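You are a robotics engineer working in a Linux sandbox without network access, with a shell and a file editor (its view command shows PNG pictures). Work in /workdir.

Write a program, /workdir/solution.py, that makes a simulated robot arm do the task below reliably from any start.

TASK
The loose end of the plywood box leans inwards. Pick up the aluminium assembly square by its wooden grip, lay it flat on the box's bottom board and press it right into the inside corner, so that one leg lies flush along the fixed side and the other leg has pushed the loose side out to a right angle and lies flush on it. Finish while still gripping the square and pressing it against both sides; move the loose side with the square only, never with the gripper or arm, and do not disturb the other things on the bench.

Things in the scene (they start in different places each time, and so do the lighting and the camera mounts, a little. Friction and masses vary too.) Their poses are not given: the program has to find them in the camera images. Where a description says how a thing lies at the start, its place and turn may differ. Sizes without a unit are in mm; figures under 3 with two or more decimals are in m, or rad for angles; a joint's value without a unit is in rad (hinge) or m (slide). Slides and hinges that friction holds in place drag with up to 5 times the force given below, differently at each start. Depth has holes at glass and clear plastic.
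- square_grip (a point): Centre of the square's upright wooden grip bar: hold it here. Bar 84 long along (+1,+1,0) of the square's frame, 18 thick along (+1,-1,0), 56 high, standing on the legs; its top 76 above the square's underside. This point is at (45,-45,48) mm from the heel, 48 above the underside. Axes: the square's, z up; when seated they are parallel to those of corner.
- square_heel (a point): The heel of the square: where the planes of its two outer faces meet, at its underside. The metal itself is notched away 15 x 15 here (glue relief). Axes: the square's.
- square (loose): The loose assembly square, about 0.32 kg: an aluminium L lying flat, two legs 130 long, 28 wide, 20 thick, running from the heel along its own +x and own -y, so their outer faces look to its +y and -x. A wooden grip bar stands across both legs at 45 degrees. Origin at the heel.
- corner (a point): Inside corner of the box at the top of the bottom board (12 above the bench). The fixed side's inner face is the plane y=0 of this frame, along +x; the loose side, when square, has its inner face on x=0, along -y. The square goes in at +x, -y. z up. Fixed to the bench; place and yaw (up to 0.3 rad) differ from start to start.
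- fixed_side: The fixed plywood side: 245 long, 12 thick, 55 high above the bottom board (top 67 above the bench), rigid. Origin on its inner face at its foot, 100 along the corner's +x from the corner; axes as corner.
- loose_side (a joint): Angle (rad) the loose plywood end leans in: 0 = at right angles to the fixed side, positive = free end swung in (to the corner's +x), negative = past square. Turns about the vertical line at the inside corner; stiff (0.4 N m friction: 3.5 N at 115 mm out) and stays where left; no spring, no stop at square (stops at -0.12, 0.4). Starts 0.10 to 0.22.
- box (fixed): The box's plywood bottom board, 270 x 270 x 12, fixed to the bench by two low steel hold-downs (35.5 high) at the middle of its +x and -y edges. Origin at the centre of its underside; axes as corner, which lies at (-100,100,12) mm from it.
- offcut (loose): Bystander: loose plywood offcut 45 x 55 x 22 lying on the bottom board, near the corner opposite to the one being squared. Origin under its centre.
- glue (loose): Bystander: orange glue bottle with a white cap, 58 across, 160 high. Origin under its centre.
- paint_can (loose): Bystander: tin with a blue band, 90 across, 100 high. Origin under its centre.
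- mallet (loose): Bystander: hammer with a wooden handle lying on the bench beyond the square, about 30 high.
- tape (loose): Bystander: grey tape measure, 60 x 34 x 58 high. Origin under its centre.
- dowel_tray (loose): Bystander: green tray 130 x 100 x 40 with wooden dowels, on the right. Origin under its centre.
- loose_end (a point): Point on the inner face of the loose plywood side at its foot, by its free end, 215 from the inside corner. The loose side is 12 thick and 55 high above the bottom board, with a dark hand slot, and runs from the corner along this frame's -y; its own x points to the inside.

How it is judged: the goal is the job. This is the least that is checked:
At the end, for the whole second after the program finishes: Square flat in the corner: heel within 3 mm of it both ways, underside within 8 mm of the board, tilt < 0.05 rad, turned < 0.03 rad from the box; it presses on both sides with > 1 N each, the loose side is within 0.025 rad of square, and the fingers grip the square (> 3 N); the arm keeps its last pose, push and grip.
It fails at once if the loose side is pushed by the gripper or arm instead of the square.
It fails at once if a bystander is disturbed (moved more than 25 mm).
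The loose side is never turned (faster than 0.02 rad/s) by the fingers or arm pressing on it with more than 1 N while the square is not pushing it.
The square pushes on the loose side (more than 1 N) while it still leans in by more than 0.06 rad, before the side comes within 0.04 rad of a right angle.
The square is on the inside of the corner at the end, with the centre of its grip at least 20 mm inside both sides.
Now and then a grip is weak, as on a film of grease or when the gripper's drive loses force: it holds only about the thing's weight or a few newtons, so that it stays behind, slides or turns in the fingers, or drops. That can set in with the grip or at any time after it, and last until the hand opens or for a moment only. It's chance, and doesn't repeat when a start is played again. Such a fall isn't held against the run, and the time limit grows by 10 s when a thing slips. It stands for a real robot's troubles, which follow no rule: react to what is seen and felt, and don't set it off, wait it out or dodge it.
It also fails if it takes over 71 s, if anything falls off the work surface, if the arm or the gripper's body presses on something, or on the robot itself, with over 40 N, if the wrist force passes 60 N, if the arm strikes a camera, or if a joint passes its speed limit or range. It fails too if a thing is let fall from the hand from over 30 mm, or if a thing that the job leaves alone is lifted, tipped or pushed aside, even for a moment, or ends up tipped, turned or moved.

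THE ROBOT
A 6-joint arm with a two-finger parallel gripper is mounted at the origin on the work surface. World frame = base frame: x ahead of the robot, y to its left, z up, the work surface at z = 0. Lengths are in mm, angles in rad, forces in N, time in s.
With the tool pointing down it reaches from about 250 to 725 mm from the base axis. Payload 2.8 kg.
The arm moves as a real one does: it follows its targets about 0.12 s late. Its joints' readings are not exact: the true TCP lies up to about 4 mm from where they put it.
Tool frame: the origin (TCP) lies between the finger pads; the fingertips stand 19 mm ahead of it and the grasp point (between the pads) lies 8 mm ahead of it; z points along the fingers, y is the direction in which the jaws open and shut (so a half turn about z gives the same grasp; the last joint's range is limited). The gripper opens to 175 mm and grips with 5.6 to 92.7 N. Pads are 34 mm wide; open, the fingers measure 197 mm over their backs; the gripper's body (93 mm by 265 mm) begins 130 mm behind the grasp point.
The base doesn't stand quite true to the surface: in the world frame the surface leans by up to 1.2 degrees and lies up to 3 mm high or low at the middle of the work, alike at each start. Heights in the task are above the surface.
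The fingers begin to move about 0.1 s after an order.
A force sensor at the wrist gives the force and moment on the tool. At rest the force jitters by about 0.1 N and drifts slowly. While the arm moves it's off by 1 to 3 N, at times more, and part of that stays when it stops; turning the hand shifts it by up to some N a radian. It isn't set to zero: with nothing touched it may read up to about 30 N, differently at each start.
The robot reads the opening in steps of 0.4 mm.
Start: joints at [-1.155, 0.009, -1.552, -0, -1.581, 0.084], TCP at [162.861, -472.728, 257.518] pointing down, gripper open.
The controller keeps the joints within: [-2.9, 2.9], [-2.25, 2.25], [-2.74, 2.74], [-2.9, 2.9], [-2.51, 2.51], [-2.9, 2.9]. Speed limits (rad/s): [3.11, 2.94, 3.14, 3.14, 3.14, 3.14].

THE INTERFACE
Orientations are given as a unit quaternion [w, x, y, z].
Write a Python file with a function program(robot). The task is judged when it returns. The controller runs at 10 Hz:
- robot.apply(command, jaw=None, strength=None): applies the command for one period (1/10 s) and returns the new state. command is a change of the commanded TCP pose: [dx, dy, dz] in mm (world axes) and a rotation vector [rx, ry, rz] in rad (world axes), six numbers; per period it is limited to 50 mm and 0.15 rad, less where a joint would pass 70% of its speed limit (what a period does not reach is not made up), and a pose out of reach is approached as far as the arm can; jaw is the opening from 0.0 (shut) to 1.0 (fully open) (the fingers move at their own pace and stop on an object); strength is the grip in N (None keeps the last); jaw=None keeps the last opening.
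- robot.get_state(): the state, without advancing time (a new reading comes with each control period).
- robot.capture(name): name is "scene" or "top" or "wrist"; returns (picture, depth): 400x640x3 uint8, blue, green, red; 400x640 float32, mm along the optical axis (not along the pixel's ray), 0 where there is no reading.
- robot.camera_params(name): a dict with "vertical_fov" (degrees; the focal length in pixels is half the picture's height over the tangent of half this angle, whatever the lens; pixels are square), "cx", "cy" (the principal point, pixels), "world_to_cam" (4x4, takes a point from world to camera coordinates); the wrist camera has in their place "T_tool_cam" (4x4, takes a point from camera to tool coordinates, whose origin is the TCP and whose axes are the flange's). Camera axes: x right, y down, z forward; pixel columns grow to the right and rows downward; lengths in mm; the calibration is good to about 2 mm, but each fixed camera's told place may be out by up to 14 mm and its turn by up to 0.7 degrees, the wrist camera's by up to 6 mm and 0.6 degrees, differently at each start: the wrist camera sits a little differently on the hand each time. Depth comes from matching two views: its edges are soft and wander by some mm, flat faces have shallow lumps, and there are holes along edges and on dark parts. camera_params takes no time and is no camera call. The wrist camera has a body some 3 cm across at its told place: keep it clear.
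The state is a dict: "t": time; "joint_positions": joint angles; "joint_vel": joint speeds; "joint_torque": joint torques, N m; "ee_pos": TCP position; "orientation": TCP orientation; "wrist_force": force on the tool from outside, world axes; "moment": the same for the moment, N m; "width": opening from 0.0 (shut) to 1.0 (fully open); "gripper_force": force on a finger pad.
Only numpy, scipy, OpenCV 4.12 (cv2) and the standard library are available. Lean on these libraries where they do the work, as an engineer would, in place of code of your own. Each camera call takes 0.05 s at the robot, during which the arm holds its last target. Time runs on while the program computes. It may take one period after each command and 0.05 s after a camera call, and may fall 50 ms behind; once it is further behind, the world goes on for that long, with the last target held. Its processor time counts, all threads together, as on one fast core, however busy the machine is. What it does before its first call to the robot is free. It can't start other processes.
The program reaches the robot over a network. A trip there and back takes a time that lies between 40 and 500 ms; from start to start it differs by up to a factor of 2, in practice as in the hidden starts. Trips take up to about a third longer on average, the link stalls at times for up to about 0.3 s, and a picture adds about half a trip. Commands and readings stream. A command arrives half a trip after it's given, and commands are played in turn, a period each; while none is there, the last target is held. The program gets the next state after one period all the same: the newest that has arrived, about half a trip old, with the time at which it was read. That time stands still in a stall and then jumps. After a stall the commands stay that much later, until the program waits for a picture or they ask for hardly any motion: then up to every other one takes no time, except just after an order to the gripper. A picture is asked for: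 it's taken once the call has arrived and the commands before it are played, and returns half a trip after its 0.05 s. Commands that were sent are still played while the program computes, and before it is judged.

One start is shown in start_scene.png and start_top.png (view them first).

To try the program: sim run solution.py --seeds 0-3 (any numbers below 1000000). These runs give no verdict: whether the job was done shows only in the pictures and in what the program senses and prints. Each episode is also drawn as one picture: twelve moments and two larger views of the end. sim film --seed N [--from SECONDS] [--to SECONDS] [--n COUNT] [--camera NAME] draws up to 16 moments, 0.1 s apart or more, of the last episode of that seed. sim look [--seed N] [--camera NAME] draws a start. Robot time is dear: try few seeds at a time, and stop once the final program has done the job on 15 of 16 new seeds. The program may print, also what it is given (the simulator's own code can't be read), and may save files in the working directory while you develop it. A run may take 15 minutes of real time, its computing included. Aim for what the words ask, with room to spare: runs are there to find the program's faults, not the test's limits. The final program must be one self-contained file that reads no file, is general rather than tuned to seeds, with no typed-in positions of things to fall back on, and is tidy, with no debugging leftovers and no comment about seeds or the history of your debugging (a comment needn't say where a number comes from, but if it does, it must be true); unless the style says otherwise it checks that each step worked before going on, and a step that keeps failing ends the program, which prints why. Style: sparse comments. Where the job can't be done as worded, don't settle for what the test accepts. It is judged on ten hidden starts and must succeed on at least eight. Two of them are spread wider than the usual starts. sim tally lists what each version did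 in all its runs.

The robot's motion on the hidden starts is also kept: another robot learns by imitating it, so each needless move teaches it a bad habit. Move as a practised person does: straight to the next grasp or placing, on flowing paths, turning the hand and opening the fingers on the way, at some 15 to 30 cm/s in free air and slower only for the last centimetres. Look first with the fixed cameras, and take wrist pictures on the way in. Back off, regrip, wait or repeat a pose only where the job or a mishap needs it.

View /workdir/start_scene.png

View /workdir/start_top.png

```bash
cd /workdir; ls -la; sim --help; nproc; python3 -c "import matplotlib; print('mpl')"
```

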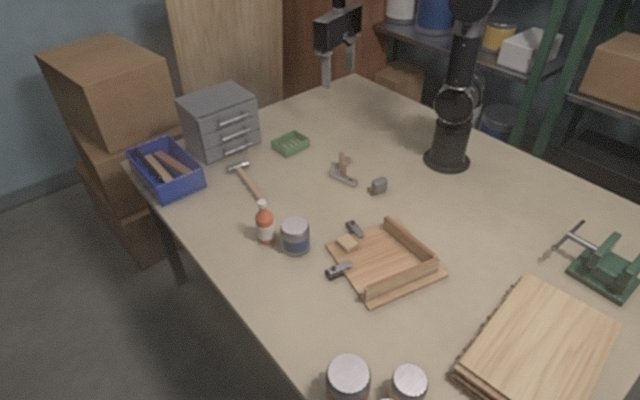

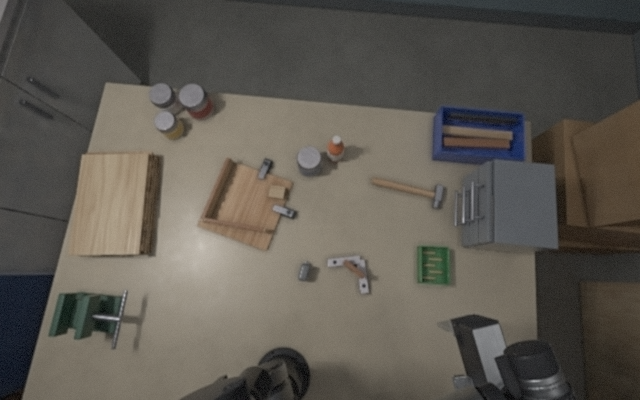

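```text
total 688
drwxr-xr-x  3 agent agent   4096 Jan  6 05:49 .
drwxr-xr-x 23 root  root    4096 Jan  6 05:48 ..
drwxr-xr-x  2 agent agent   4096 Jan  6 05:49 pics
-rw-r--r--  1 agent agent 353608 Jan  1  1970 start_scene.png
-rw-r--r--  1 agent agent 332660 Jan  1  1970 start_top.png
usage: sim [-h] {run,look,film,tally} ...

positional arguments:
  {run,look,film,tally}

options:
  -h, --help            show this help message and exit
4
Traceback (most recent call last):
  File "<string>", line 1, in <module>
    import matplotlib; print('mpl')
    ^^^^^^^^^^^^^^^^^
ModuleNotFoundError: No module named 'matplotlib'
```

```bash
cd /workdir; sim run --help; sim look --help; sim film --help; mkdir -p d; cat > probe.py <<'E'
import numpy as np, pickle, time
def program(robot):
    s=robot.get_state(); print(s)
    D={'state':s}
    for n in ('top','scene','wrist'):
        D[n]=(robot.capture(n),robot.camera_params(n)); print(n,D[n][1],robot.get_state()['t'])
    for i in range(5):
        s=robot.apply([0]*6); print(s['t'],s['wrist_force'])
    pickle.dump(D,open('d/p_%d.pkl'%(int(abs(D['top'][1]['world_to_cam'][0][3])*1000)%100000),'wb'))
E
sim run probe.py --seeds 0-5; ls d pics
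```

```text
usage: sim run [-h] [--seeds SEEDS] [--film] program

positional arguments:
  program

options:
  -h, --help     show this help message and exit
  --seeds SEEDS
  --film
usage: sim look [-h] [--seed SEED] [--camera CAMERA]

options:
  -h, --help       show this help message and exit
  --seed SEED
  --camera CAMERA
usage: sim film [-h] [--seed SEED] [--from START] [--to STOP] [--n N]
                [--camera CAMERA]

options:
  -h, --help       show this help message and exit
  --seed SEED
  --from START
  --to STOP
  --n N
  --camera CAMERA
seed 0: ran (3.06 s)
  peaks (forces smoothed over 0.04 s; joint_speed as a share of its limit): {'wrist_N': 0.04, 'joint_speed': 0.0}
  printed:
    {'t': 0.0, 'joint_positions': array([-1.15542821e+00,  8.89817569e-03, -1.55294313e+00,  1.23352910e-04,
           -1.58090150e+00,  8.35209209e-02]), 'joint_vel': array([ 0.00159377, -0.00071016, -0.00317072, -0.00148764, -0.00177053,
            0.0003983 ]), 'joint_torque': array([-9.52708060e-02, -3.30482986e+01,  2.56731860e+01, -1.24030142e+00,
            4.26560162e-03,  1.45360503e-02]), 'ee_pos': array([ 162.77117962, -472.44089323,  256.94539774]), 'orientation': array([-3.46695995e-04,  8.14183845e-01, -5.80606865e-01, -4.62947515e-04]), 'wrist_force': array([  8.05042412,  15.46819564, -25.90892578]), 'moment': array([ 0.51306682, -0.02515731,  0.14543836]), 'gripper_force': 0.0, 'width': 0.9994283754430089}
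    top {'vertical_fov': 62.68015521314697, 'cx': 322.3017633942249, 'cy': 202.09949698691258, 'world_to_cam': array([[-3.04518494e-02, -9.99481198e-01, -1.04890676e-02,
            -8.30615239e+01],
           [-9.76134080e-01,  3.19947278e-02, -2.14798967e-01,
             6.16528750e+02],
           [ 2.15023123e-01,  3.69771060e-03, -9.76601957e-01,
             1.06954872e+03],
           [ 0.00000000e+00,  0.00000000e+00,  0.00000000e+00,
             1.00000000e+00]])} 0.2667
    scene {'vertical_fov': 50.96435829308272, 'cx': 319.06250039070306, 'cy': 199.19048716827226, 'world_to_cam': array([[-7.98673034e-01,  6.01486854e-01,  1.83015969e-02,
             5.18371112e+02],
           [ 3.93637060e-01,  5.45203921e-01, -7.40136845e-01,
            -1.48324289e+02],
           [-4.55160685e-01, -5.83923153e-01, -6.72207187e-01,
             1.67655397e+03],
           [ 0.00000000e+00,  0.00000000e+00,  0.00000000e+00,
             1.00000000e+00]])} 0.65
    wrist {'vertical_fov': 70.1382095229454, 'cx': 318.94929358655594, 'cy': 200.5039192556816, 'T_tool_cam': array([[ 8.58107664e-05, -9.76418517e-01, -2.15886248e-01,
             7.85432663e+01],
           [ 9.99998809e-01, -2.48857058e-04,  1.52302107e-03,
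             1.19786591e+01],
           [-1.54083079e-03, -2.15886122e-01,  9.76417333e-01,
            -2.23772030e+02],
           [ 0.00000000e+00,  0.00000000e+00,  0.00000000e+00,
             1.00000000e+00]])} 1.0333
    1.1333 [  8.11351922  15.48062125 -25.9148877 ]
    1.2333 [  8.0224701   15.35110442 -25.99240143]
    1.3333 [  8.03611626  15.46477489 -25.88256761]
    1.4333 [  8.06250192  15.33017993 -25.85483453]
    1.5333 [  8.0624231   15.45788499 -25.88295555]
seed 1: ran (3.13 s)
  peaks (forces smoothed over 0.04 s; joint_speed as a share of its limit): {'wrist_N': 0.04, 'joint_speed': 0.0}
  printed:
    {'t': 0.0, 'joint_positions': array([-1.15539144e+00,  8.93187621e-03, -1.55299442e+00,  8.67495698e-05,
           -1.58089111e+00,  8.36181871e-02]), 'joint_vel': array([-0.00024332,  0.00058486, -0.0027789 , -0.00049256,  0.0033415 ,
            0.00271628]), 'joint_torque': array([ -0.08740639, -33.09585465,  25.69113534,  -1.23491564,
             0.0443409 ,   0.03380171]), 'ee_pos': array([ 162.7688088 , -472.42532511,  256.90508143]), 'orientation': array([-3.49974016e-04,  8.14166164e-01, -5.80631622e-01, -5.04384469e-04]), 'wrist_force': array([  2.30216658, -14.74964723,  -6.68105768]), 'moment': array([ 0.04422559, -0.00221496,  0.03490661]), 'gripper_force': 0.0, 'width': 0.9994283754430089}
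    top {'vertical_fov': 62.68015521314697, 'cx': 322.3017633942249, 'cy': 202.09949698691258, 'world_to_cam': array([[-3.92918262e-02, -9.98997904e-01, -2.14322283e-02,
            -5.45124907e+01],
           [-9.74159693e-01,  4.30715310e-02, -2.21715437e-01,
             6.00414548e+02],
           [ 2.22416375e-01,  1.21668086e-02, -9.74875851e-01,
             1.08689097e+03],
           [ 0.00000000e+00,  0.00000000e+00,  0.00000000e+00,
             1.00000000e+00]])} 0.2833
    scene {'vertical_fov': 50.96435829308272, 'cx': 319.06250039070306, 'cy': 199.19048716827226, 'world_to_cam': array([[-7.90555510e-01,  6.12290205e-01,  1.10765643e-02,
             5.26164602e+02],
           [ 4.02690120e-01,  5.33388216e-01, -7.43866707e-01,
            -1.71605063e+02],
           [-4.61370408e-01, -5.83607501e-01, -6.68236210e-01,
             1.64098579e+03],
           [ 0.00000000e+00,  0.00000000e+00,  0.00000000e+00,
             1.00000000e+00]])} 0.6917
    wrist {'vertical_fov': 70.1382095229454, 'cx': 318.94929358655594, 'cy': 200.5039192556816, 'T_tool_cam': array([[ 8.58107664e-05, -9.76418517e-01, -2.15886248e-01,
             7.85429362e+01],
           [ 9.99998809e-01, -2.48857058e-04,  1.52302107e-03,
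             1.19806111e+01],
           [-1.54083079e-03, -2.15886122e-01,  9.76417333e-01,
            -2.23776091e+02],
           [ 0.00000000e+00,  0.00000000e+00,  0.00000000e+00,
             1.00000000e+00]])} 1.0917
    1.1917 [  2.19354938 -14.75833354  -6.69680541]
    1.2917 [  2.27284131 -14.60315891  -6.51163528]
    1.3917 [  2.34538678 -14.88709825  -6.5705027 ]
    1.4917 [  2.27466209 -14.61768476  -6.61440759]
    1.5917 [  2.21981158 -14.67264446  -6.4945665 ]
seed 2: ran (2.76 s)
  peaks (forces smoothed over 0.04 s; joint_speed as a share of its limit): {'wrist_N': 0.04, 'joint_speed': 0.0}
  printed:
    {'t': 0.0, 'joint_positions': array([-1.15534194e+00,  8.93313487e-03, -1.55297077e+00,  1.19923742e-04,
           -1.58093112e+00,  8.36476887e-02]), 'joint_vel': array([-0.0005746 , -0.00107378,  0.001179  ,  0.0005765 ,  0.00205427,
           -0.0015551 ]), 'joint_torque': array([-9.51405237e-02, -3.31278224e+01,  2.56717688e+01, -1.24102439e+00,
            7.55632163e-03, -2.60940083e-02]), 'ee_pos': array([ 162.80135162, -472.40615122,  256.91450416]), 'orientation': array([-3.68712669e-04,  8.14172056e-01, -5.80623350e-01, -5.03503181e-04]), 'wrist_force': array([ -0.6019516 ,  -5.61776703, -22.23523534]), 'moment': array([ 0.12042101, -0.33595107,  0.08305155]), 'gripper_force': 0.0, 'width': 0.9994283754430089}
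    top {'vertical_fov': 62.68015521314697, 'cx': 322.3017633942249, 'cy': 202.09949698691258, 'world_to_cam': array([[-1.03580207e-01, -9.94595269e-01, -7.16874893e-03,
            -3.47055231e+01],
           [-9.69692221e-01,  1.02585040e-01, -2.21750549e-01,
             6.24467099e+02],
           [ 2.21287454e-01, -1.60174877e-02, -9.75077075e-01,
             1.09655555e+03],
           [ 0.00000000e+00,  0.00000000e+00,  0.00000000e+00,
             1.00000000e+00]])} 0.2167
    scene {'vertical_fov': 50.96435829308272, 'cx': 319.06250039070306, 'cy': 199.19048716827226, 'world_to_cam': array([[-7.92042173e-01,  6.10371655e-01, -1.07535949e-02,
             5.36711030e+02],
           [ 4.12165693e-01,  5.21682116e-01, -7.46972029e-01,
            -1.77939648e+02],
           [-4.50320595e-01, -5.96065611e-01, -6.64768492e-01,
             1.67260575e+03],
           [ 0.00000000e+00,  0.00000000e+00,  0.00000000e+00,
             1.00000000e+00]])} 0.5
    wrist {'vertical_fov': 70.1382095229454, 'cx': 318.94929358655594, 'cy': 200.5039192556816, 'T_tool_cam': array([[ 8.58107664e-05, -9.76418517e-01, -2.15886248e-01,
             7.85390366e+01],
           [ 9.99998809e-01, -2.48857058e-04,  1.52302107e-03,
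             1.19805901e+01],
           [-1.54083079e-03, -2.15886122e-01,  9.76417333e-01,
            -2.23779540e+02],
           [ 0.00000000e+00,  0.00000000e+00,  0.00000000e+00,
             1.00000000e+00]])} 0.8
    0.9 [ -0.66655778  -5.49350674 -22.1340219 ]
    1.0 [ -0.68930257  -5.5293189  -22.11199491]
    1.1 [ -0.52317149  -5.62209731 -22.18224402]
    1.2 [ -0.70723364  -5.59336655 -22.25829015]
    1.3 [ -0.63624526  -5.58329666 -22.17142058]
seed 3: ran (2.6 s)
  peaks (forces smoothed over 0.04 s; joint_speed as a share of its limit): {'wrist_N': 0.04, 'joint_speed': 0.0}
  printed:
    {'t': 0.0, 'joint_positions': array([-1.15537761e+00,  8.92651829e-03, -1.55300750e+00,  1.15744768e-04,
           -1.58084162e+00,  8.35988111e-02]), 'joint_vel': array([-1.01209770e-03,  1.44388981e-03, -2.19625527e-04,  1.10532377e-03,
           -8.02402815e-05, -9.31239237e-04]), 'joint_torque': array([-1.25493961e-01, -3.31815313e+01,  2.56635985e+01, -1.20033750e+00,
            2.46698598e-02, -5.17112974e-03]), 'ee_pos': array([ 162.79143111, -472.43168036,  256.89979404]), 'orientation': array([-3.51775465e-04,  8.14175893e-01, -5.80618001e-01, -4.79022938e-04]), 'wrist_force': array([ 7.30209729, -0.01265908,  0.71454619]), 'moment': array([-0.01371786, -0.0930693 ,  0.06536332]), 'gripper_force': 0.0, 'width': 0.9994283754430089}
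    top {'vertical_fov': 62.68015521314697, 'cx': 322.3017633942249, 'cy': 202.09949698691258, 'world_to_cam': array([[ 2.33150034e-02, -9.99686954e-01, -9.07773088e-03,
            -9.42129582e+01],
           [-9.81708971e-01, -2.11776141e-02, -1.89206249e-01,
             5.91455600e+02],
           [ 1.88954774e-01,  1.33230342e-02, -9.81895407e-01,
             1.11344522e+03],
           [ 0.00000000e+00,  0.00000000e+00,  0.00000000e+00,
             1.00000000e+00]])} 0.175
    scene {'vertical_fov': 50.96435829308272, 'cx': 319.06250039070306, 'cy': 199.19048716827226, 'world_to_cam': array([[-7.96052203e-01,  6.05210188e-01, -4.63885330e-03,
             5.50688999e+02],
           [ 4.05501353e-01,  5.27647544e-01, -7.46429314e-01,
            -1.65739894e+02],
           [-4.49298946e-01, -5.96077761e-01, -6.65448540e-01,
             1.66590030e+03],
           [ 0.00000000e+00,  0.00000000e+00,  0.00000000e+00,
             1.00000000e+00]])} 0.4333
    wrist {'vertical_fov': 70.1382095229454, 'cx': 318.94929358655594, 'cy': 200.5039192556816, 'T_tool_cam': array([[ 8.58107664e-05, -9.76418517e-01, -2.15886248e-01,
             7.85412454e+01],
           [ 9.99998809e-01, -2.48857058e-04,  1.52302107e-03,
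             1.19790418e+01],
           [-1.54083079e-03, -2.15886122e-01,  9.76417333e-01,
            -2.23774610e+02],
           [ 0.00000000e+00,  0.00000000e+00,  0.00000000e+00,
             1.00000000e+00]])} 0.675
    0.775 [ 7.21649141 -0.03328762  0.72334089]
    0.875 [ 7.40706319 -0.07112376  0.64861474]
    0.975 [ 7.3283699  -0.05570481  0.68869598]
    1.0667 [7.27092957 0.02196568 0.67531189]
    1.175 [7.30172967e+00 1.21256295e-03 5.81798792e-01]
seed 4: ran (3.13 s)
  peaks (forces smoothed over 0.04 s; joint_speed as a share of its limit): {'wrist_N': 0.04, 'joint_speed': 0.0}
  printed:
    {'t': 0.0, 'joint_positions': array([-1.15538277e+00,  8.93342437e-03, -1.55298115e+00,  1.45230590e-04,
           -1.58088344e+00,  8.35963043e-02]), 'joint_vel': array([-2.50184886e-05,  7.45631448e-04, -1.26598113e-03, -1.56780515e-03,
           -7.81574431e-04,  1.03022395e-03]), 'joint_torque': array([-1.01465183e-01, -3.31559609e+01,  2.56634361e+01, -1.22664267e+00,
           -2.48768202e-02, -1.98159491e-02]), 'ee_pos': array([ 162.79690158, -472.4221161 ,  256.90792428]), 'orientation': array([-3.70167381e-04,  8.14175197e-01, -5.80618963e-01, -4.81116724e-04]), 'wrist_force': array([-18.19221674,  -1.5367537 ,  -5.4941392 ]), 'moment': array([-0.08347942,  0.49916455,  0.15263263]), 'gripper_force': 0.0, 'width': 0.9994283754430089}
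    top {'vertical_fov': 62.68015521314697, 'cx': 322.3017633942249, 'cy': 202.09949698691258, 'world_to_cam': array([[ 8.03604367e-02, -9.96740396e-01, -7.12618457e-03,
            -1.25931463e+02],
           [-9.71114902e-01, -7.66789554e-02, -2.25956156e-01,
             5.95691478e+02],
           [ 2.24673200e-01,  2.50782794e-02, -9.74111407e-01,
             1.08335206e+03],
           [ 0.00000000e+00,  0.00000000e+00,  0.00000000e+00,
             1.00000000e+00]])} 0.2833
    scene {'vertical_fov': 50.96435829308272, 'cx': 319.06250039070306, 'cy': 199.19048716827226, 'world_to_cam': array([[-7.84701664e-01,  6.19871664e-01,  1.55540913e-03,
             5.02131564e+02],
           [ 4.03657718e-01,  5.12895365e-01, -7.57627079e-01,
            -1.45827778e+02],
           [-4.70429320e-01, -5.93883377e-01, -6.52685828e-01,
             1.69419021e+03],
           [ 0.00000000e+00,  0.00000000e+00,  0.00000000e+00,
             1.00000000e+00]])} 0.6917
    wrist {'vertical_fov': 70.1382095229454, 'cx': 318.94929358655594, 'cy': 200.5039192556816, 'T_tool_cam': array([[ 8.58107664e-05, -9.76418517e-01, -2.15886248e-01,
             7.85444930e+01],
           [ 9.99998809e-01, -2.48857058e-04,  1.52302107e-03,
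             1.19815576e+01],
           [-1.54083079e-03, -2.15886122e-01,  9.76417333e-01,
            -2.23776487e+02],
           [ 0.00000000e+00,  0.00000000e+00,  0.00000000e+00,
             1.00000000e+00]])} 1.0917
    1.1917 [-18.15453106  -1.50097181  -5.43876329]
    1.2917 [-18.03639137  -1.51299331  -5.53131716]
    1.3917 [-18.13596725  -1.48307123  -5.54737304]
    1.4917 [-18.0977205   -1.56429351  -5.53252857]
    1.5917 [-18.06784781  -1.46316458  -5.59632861]
seed 5: ran (2.66 s)
  peaks (forces smoothed over 0.04 s; joint_speed as a share of its limit): {'wrist_N': 0.04, 'joint_speed': 0.0}
  printed:
    {'t': 0.0, 'joint_positions': array([-1.15537484e+00,  8.89443257e-03, -1.55299071e+00,  5.96668415e-05,
           -1.58087646e+00,  8.35500987e-02]), 'joint_vel': array([ 0.0009872 ,  0.00292025, -0.00180551, -0.00275308,  0.00126332,
            0.00035653]), 'joint_torque': array([-9.78779523e-02, -3.32224289e+01,  2.56271115e+01, -1.20992736e+00,
           -3.46104293e-02,  1.69137087e-02]), 'ee_pos': array([ 162.77038854, -472.43445293,  256.92691775]), 'orientation': array([-3.24096870e-04,  8.14190689e-01, -5.80597260e-01, -4.87299045e-04]), 'wrist_force': array([  3.53766447, -18.19297621,  -3.55799389]), 'moment': array([-1.24262143, -0.13414158, -0.55989953]), 'gripper_force': 0.0, 'width': 0.9994283754430089}
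    top {'vertical_fov': 62.68015521314697, 'cx': 322.3017633942249, 'cy': 202.09949698691258, 'world_to_cam': array([[-1.08882941e-01, -9.93996841e-01, -1.07137978e-02,
            -3.28040355e+01],
           [-9.71137364e-01,  1.08667490e-01, -2.12328985e-01,
             6.06450656e+02],
           [ 2.12218581e-01, -1.27144349e-02, -9.77139507e-01,
             1.07640854e+03],
           [ 0.00000000e+00,  0.00000000e+00,  0.00000000e+00,
             1.00000000e+00]])} 0.1917
    scene {'vertical_fov': 50.96435829308272, 'cx': 319.06250039070306, 'cy': 199.19048716827226, 'world_to_cam': array([[-8.16895518e-01,  5.76352432e-01,  2.23514211e-02,
             5.68808841e+02],
           [ 3.66626859e-01,  5.48775579e-01, -7.51285639e-01,
            -1.17925419e+02],
           [-4.45271219e-01, -6.05527240e-01, -6.59598592e-01,
             1.65711390e+03],
           [ 0.00000000e+00,  0.00000000e+00,  0.00000000e+00,
             1.00000000e+00]])} 0.4583
    wrist {'vertical_fov': 70.1382095229454, 'cx': 318.94929358655594, 'cy': 200.5039192556816, 'T_tool_cam': array([[ 8.58107664e-05, -9.76418517e-01, -2.15886248e-01,
             7.85389472e+01],
           [ 9.99998809e-01, -2.48857058e-04,  1.52302107e-03,
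             1.19792101e+01],
           [-1.54083079e-03, -2.15886122e-01,  9.76417333e-01,
            -2.23776995e+02],
           [ 0.00000000e+00,  0.00000000e+00,  0.00000000e+00,
             1.00000000e+00]])} 0.7167
    0.8167 [  3.58351948 -18.35575149  -3.57187808]
    0.9167 [  3.56987725 -18.27683236  -3.5005841 ]
    1.0167 [  3.41101785 -18.18723779  -3.60694198]
    1.1167 [  3.5505136  -18.23273294  -3.52966191]
    1.2167 [  3.46466415 -18.2268025   -3.49157869]
seed 0 drawn, picture: /workdir/pics/film_6_0.png
seed 1 drawn, picture: /workdir/pics/film_6_1.png
seed 2 drawn, picture: /workdir/pics/film_6_2.png
seed 3 drawn, picture: /workdir/pics/film_6_3.png
seed 4 drawn, picture: /workdir/pics/film_6_4.png
seed 5 drawn, picture: /workdir/pics/film_6_5.png
6 run
d:
p_25931.pkl
p_32804.pkl
p_34705.pkl
p_54512.pkl
p_83061.pkl
p_94212.pkl

pics:
film_6_0.png
film_6_1.png
film_6_2.png
film_6_3.png
film_6_4.png
film_6_5.png
```

```bash
cd /workdir; cat > view.py <<'E'
import numpy as np, pickle, cv2, glob
def cloud(dep,p,T):
    f=200/np.tan(np.radians(p['vertical_fov'])/2)
    v,u=np.mgrid[:400,:640]
    P=np.stack([(u-p['cx'])/f*dep,(v-p['cy'])/f*dep,dep],-1)
    return P@T[:3,:3].T+T[:3,3]
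rows=[];rows2=[]
for fn in sorted(glob.glob('d/p_*.pkl')):
    D=pickle.load(open(fn,'rb'))
    (im,dep),p=D['top']
    P=cloud(dep,p,np.linalg.inv(p['world_to_cam']))
    z=P[...,2]
    c=cv2.applyColorMap(np.clip((z+20)*2.2,0,255).astype(np.uint8),cv2.COLORMAP_TURBO); c[dep==0]=0
    rows.append(np.hstack([cv2.resize(a[120:330,160:480],None,fx=2.5,fy=2.5,interpolation=cv2.INTER_NEAREST if a is c else cv2.INTER_CUBIC) for a in (im,c)]))
cv2.imwrite('a.png',np.vstack(rows[:3]));cv2.imwrite('b.png',np.vstack(rows[3:]))
cv2.imwrite('c.png',D['wrist'][0][0])
E
python3 view.py
```

View /workdir/a.png

View /workdir/b.png

View /workdir/c.png

View /workdir/pics/film_6_0.png

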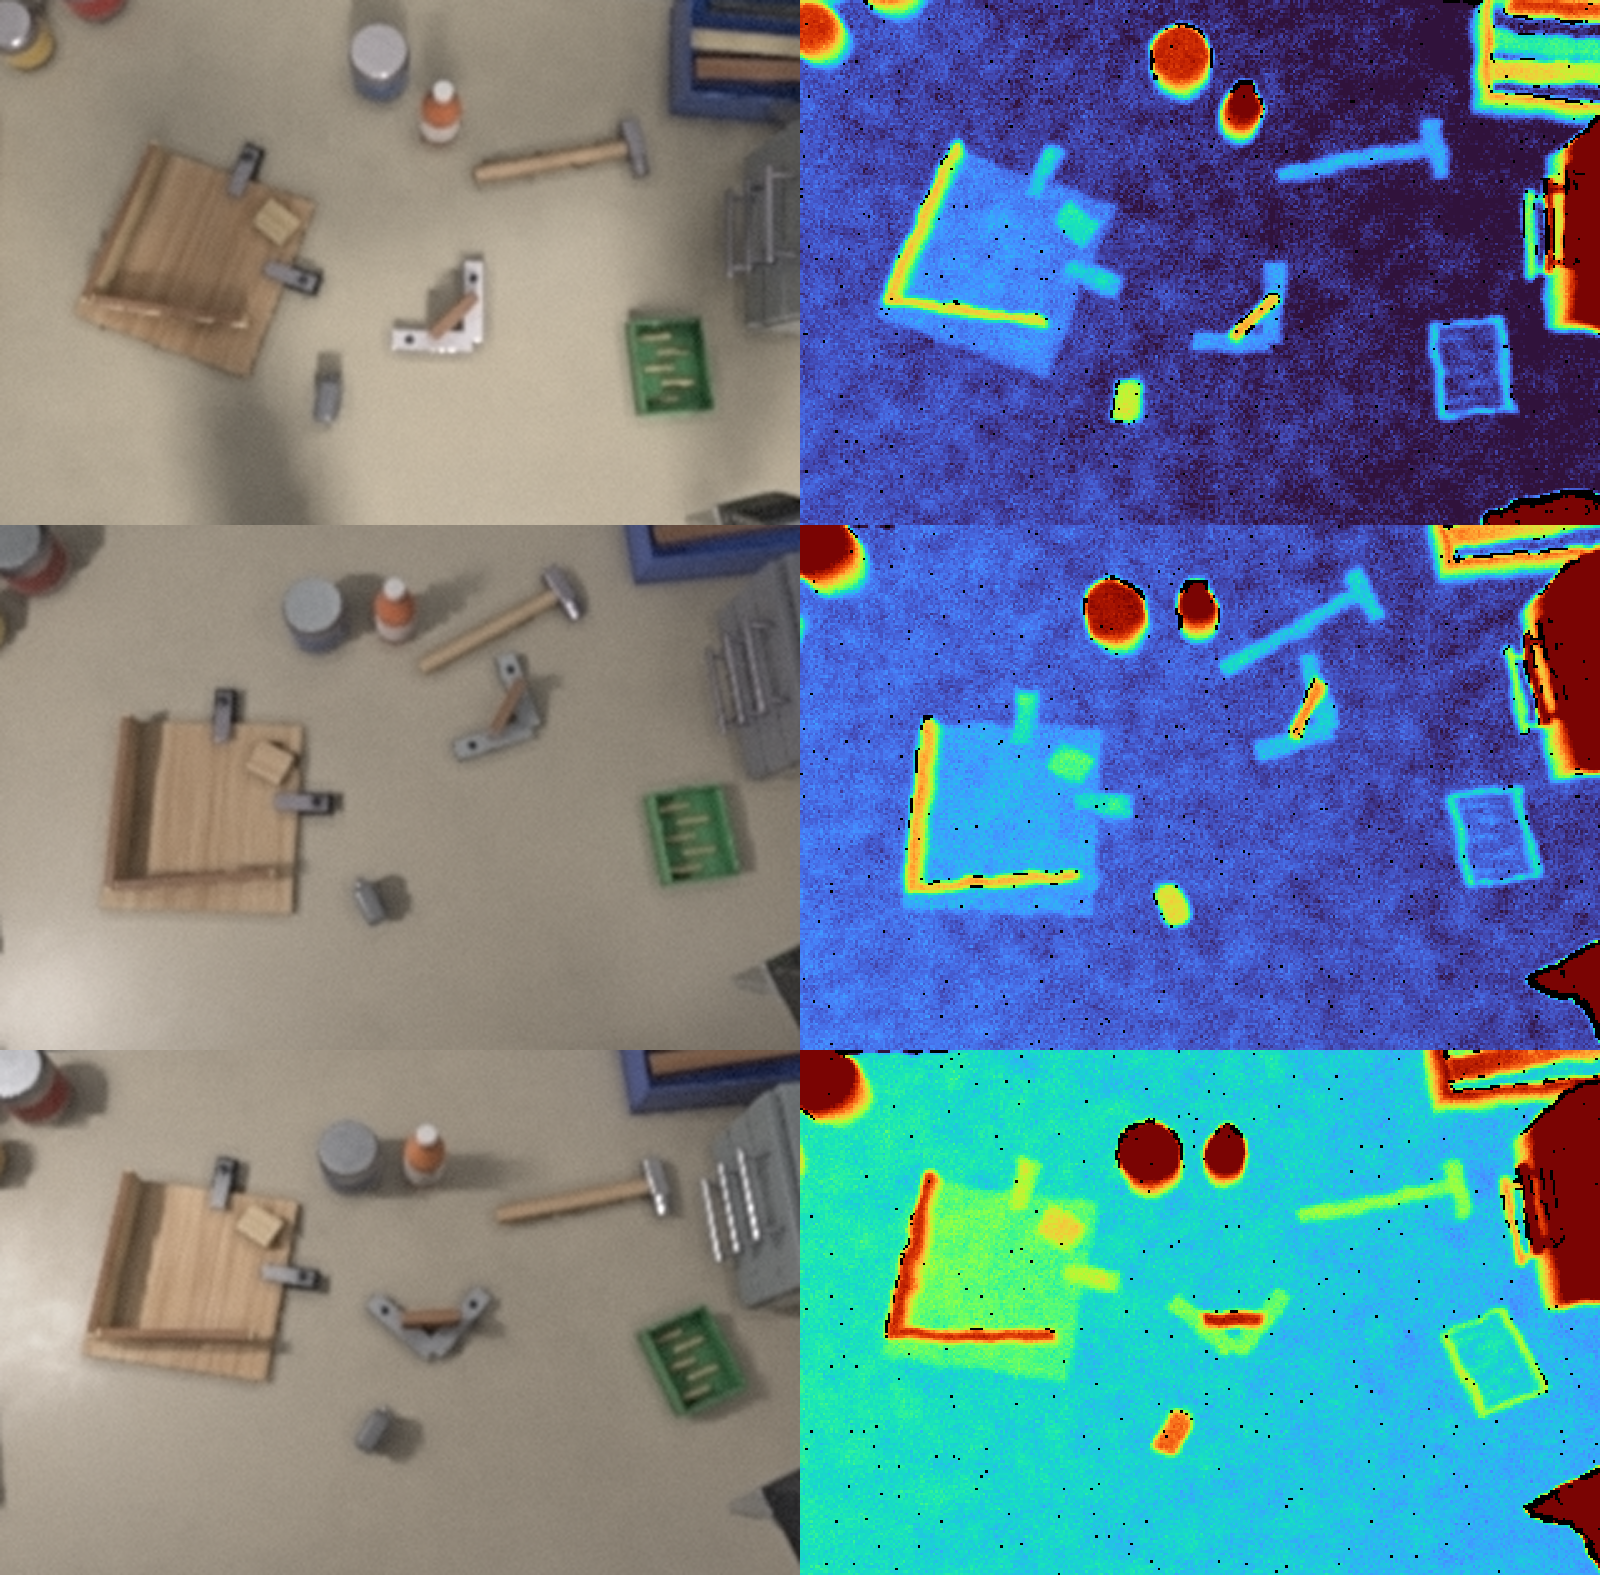

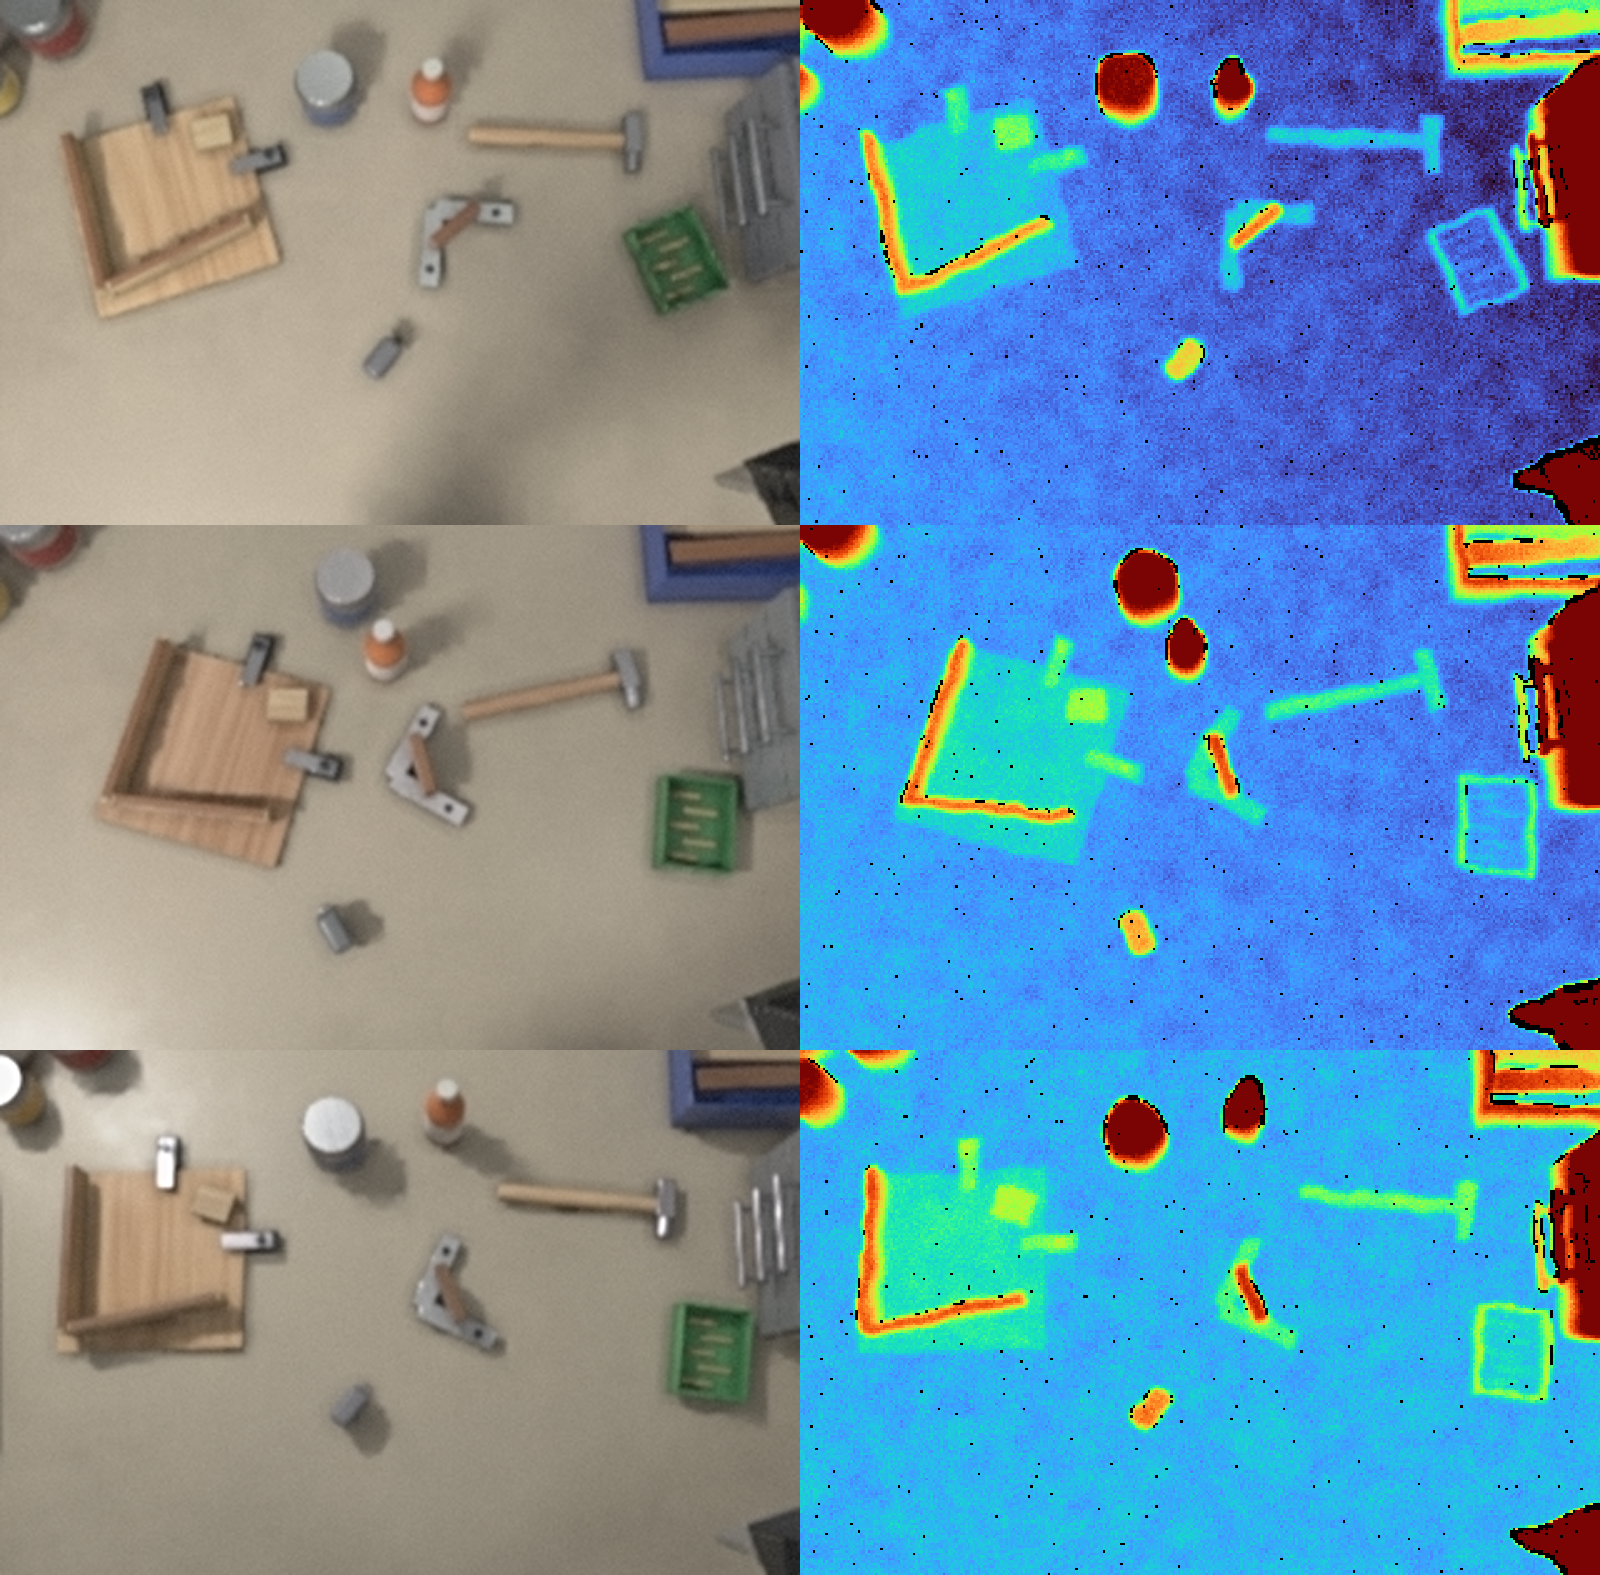

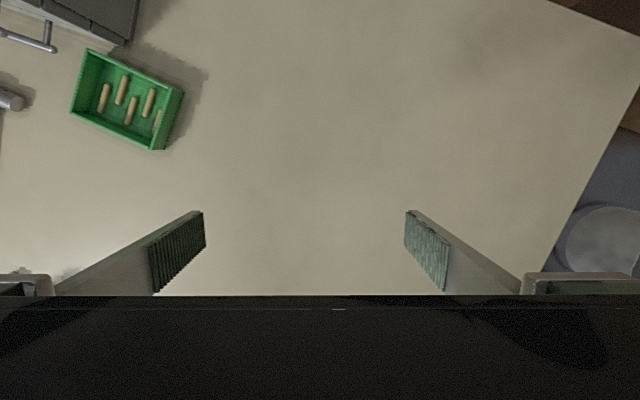

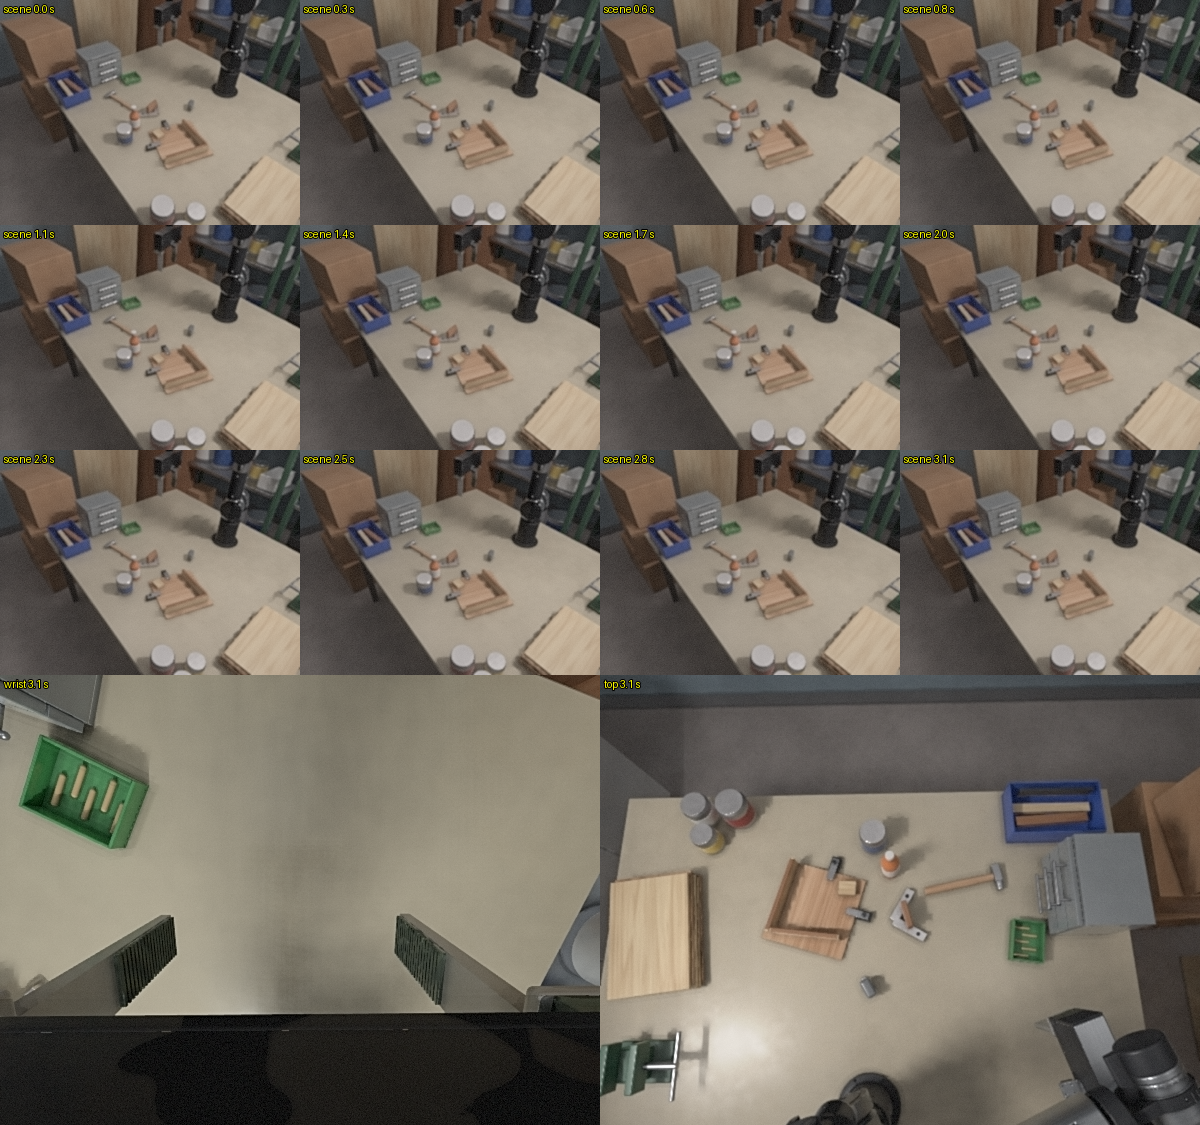

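```bash
cd /workdir; cat > base.py <<'E'
import cv2
import numpy as np
from scipy import ndimage
from scipy.optimize import least_squares
from scipy.spatial.transform import Rotation as Rot
cv2.setNumThreads(1)
def pose(p=(0,0,0),R=np.eye(3)):
    T=np.eye(4);T[:3,:3]=R;T[:3,3]=p;return T
def rz(a): return Rot.from_rotvec([0,0,a]).as_matrix()
def tf(T,P): return P@T[:3,:3].T+T[:3,3]
inv=np.linalg.inv
def tool_pose(s): return pose(s['ee_pos'],Rot.from_quat(np.roll(s['orientation'],-1)).as_matrix())
def cloud(dep,p,T):
    f=200/np.tan(np.radians(p['vertical_fov'])/2)
    v,u=np.mgrid[:400,:640]
    return tf(T,np.stack([(u-p['cx'])/f*dep,(v-p['cy'])/f*dep,dep],-1))
def plane(P):
    P=P[(np.abs(P[:,2])<45)&(np.hypot(P[:,0],P[:,1])<850)&(P[:,0]>100)]
    A=np.c_[P[:,:2],np.ones(len(P))]; c=np.array([0,0,np.median(P[:,2])])
    for tol in (15,8,5,4,3):
        k=np.abs(A@c-P[:,2])<tol
        c=np.linalg.lstsq(A[k],P[k,2],rcond=None)[0]
    return c
def coarse(dep,p):
    P=cloud(dep,p,inv(p['world_to_cam'])); ok=dep>0
    c=plane(P[::3,::3][ok[::3,::3]])
    h=P[...,2]-P[...,:2]@c[:2]-c[2]
    m=ok&(h>45)&(np.hypot(P[...,0],P[...,1])<850)
    lab,n=ndimage.label(m,np.ones((3,3)))
    sq=box=None
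    Q=np.dstack([P[...,:2],h])
    for i,sl in enumerate(ndimage.find_objects(lab)):
        q=Q[sl][lab[sl]==i+1]
        if len(q)<40 or q[:,2].max()>90: continue
        ctr,(a,b),ang=cv2.minAreaRect(q[:,:2].astype(np.float32))
        if a<b: a,b,ang=b,a,ang+90
        if 70<a<105 and b<36:
            ang=np.radians(ang);u=np.array([np.cos(ang),np.sin(ang)]);n=np.array([u[1],-u[0]])
            d=Q[ok&(h>12)&(h<30)][:,:2]-ctr; d=d[np.hypot(*d.T)<100]
            k=(np.abs(d@u)>55)&(np.abs(d@u)<100)&(np.abs(d@n)<50)
            if np.mean(d[k]@n)<0: ang+=np.pi
            sq=(np.array(ctr),(ang-np.pi/4+np.pi)%(2*np.pi)-np.pi)
        if 250<a<380 and 120<b<280:
            def res(x):
                l=(q[:,:2]-x[:2])@rz(x[2])[:2,:2]; l2=(q[:,:2]-x[:2])@rz(x[2]+x[3])[:2,:2]
                return np.minimum(np.abs(l[:,1]-6),np.abs(l2[:,0]+6))
            k=np.argmin(q[:,0]-q[:,1])
            r=least_squares(res,[*q[k,:2],0,.15],x_scale=[1,1,.01,.01]); 
            if r.cost/len(q)<20: box=r.x
    return c,sq,box
if __name__=='__main__':
    import glob,pickle
    for fn in sorted(glob.glob('d/p_*.pkl')):
        D=pickle.load(open(fn,'rb'));(im,dep),p=D['top']
        print(fn,*coarse(dep,p))
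        (im,dep),p=D['scene'];print('  scene',plane(cloud(dep,p,inv(p['world_to_cam']))[dep>0]))
        (im,dep),p=D['wrist'];print('  wrist',plane(cloud(dep,p,tool_pose(D['state'])@p['T_tool_cam'])[dep>0]))
E
python3 base.py
```

```text
d/p_25931.pkl [-2.81909099e-03  1.04124356e-02 -1.30965235e+01] (array([ 458.67160034, -156.29658508]), np.float64(1.6017501815658601)) [ 4.47140392e+02  3.45069015e+02 -2.53711978e-01  1.88687677e-01]
  scene [-7.52285783e-03  6.71379979e-03  1.32018885e+01]
  wrist [-7.83241629e-04  5.03224901e-03 -6.69323102e+00]
d/p_32804.pkl [-1.34931160e-03  8.41961992e-03 -7.30159811e+00] (array([ 621.05853271, -244.92141724]), np.float64(1.730811828260089)) [ 4.36098746e+02  3.14766657e+02 -1.45261803e-01  1.16364585e-01]
  scene [-4.62019247e-03  2.46458919e-03  9.23950537e+00]
  wrist [-1.90380104e-03  1.02403248e-03 -3.30394399e+00]
d/p_34705.pkl [4.37119674e-03 1.02964074e-02 1.21177413e+01] (array([ 523.84454346, -126.0412674 ]), np.float64(0.683844507339729)) None
  scene [-7.99640860e-05  1.76437356e-02 -1.58695483e+01]
  wrist [-5.73119283e-03 -6.65700731e-05 -4.74114545e+00]
d/p_54512.pkl [-2.89406641e-03  1.67696145e-02 -2.90013598e+00] (array([ 572.41717529, -147.71308899]), np.float64(-1.7369032100424002)) [5.05442994e+02 3.41797877e+02 2.72103566e-01 1.60623815e-01]
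  scene [ 2.97583565e-03  1.31095667e-02 -1.05645234e+01]
  wrist [-4.03592987e-04  4.91282109e-03 -1.91632858e+00]
d/p_83061.pkl [-2.64300131e-03  9.74832503e-03  3.27685483e+00] (array([ 570.11645508, -122.28503418]), np.float64(-0.5080026218197657)) [ 5.37800535e+02  2.98151551e+02 -2.86190866e-01  1.45372159e-01]
  scene [-0.00790541  0.01686881  7.45776541]
  wrist [0.0055842  0.00611819 0.84196783]
d/p_94212.pkl [-1.87451099e-03  8.50687049e-05  8.85324628e+00] (array([ 540.91265869, -142.92106628]), np.float64(-0.4011938997858042)) [4.83384961e+02 3.87074698e+02 4.25962882e-02 1.91010251e-01]
  scene [ 0.00496136  0.00455421 -3.59587732]
  wrist [0.0018954  0.00575237 1.32200166]
```

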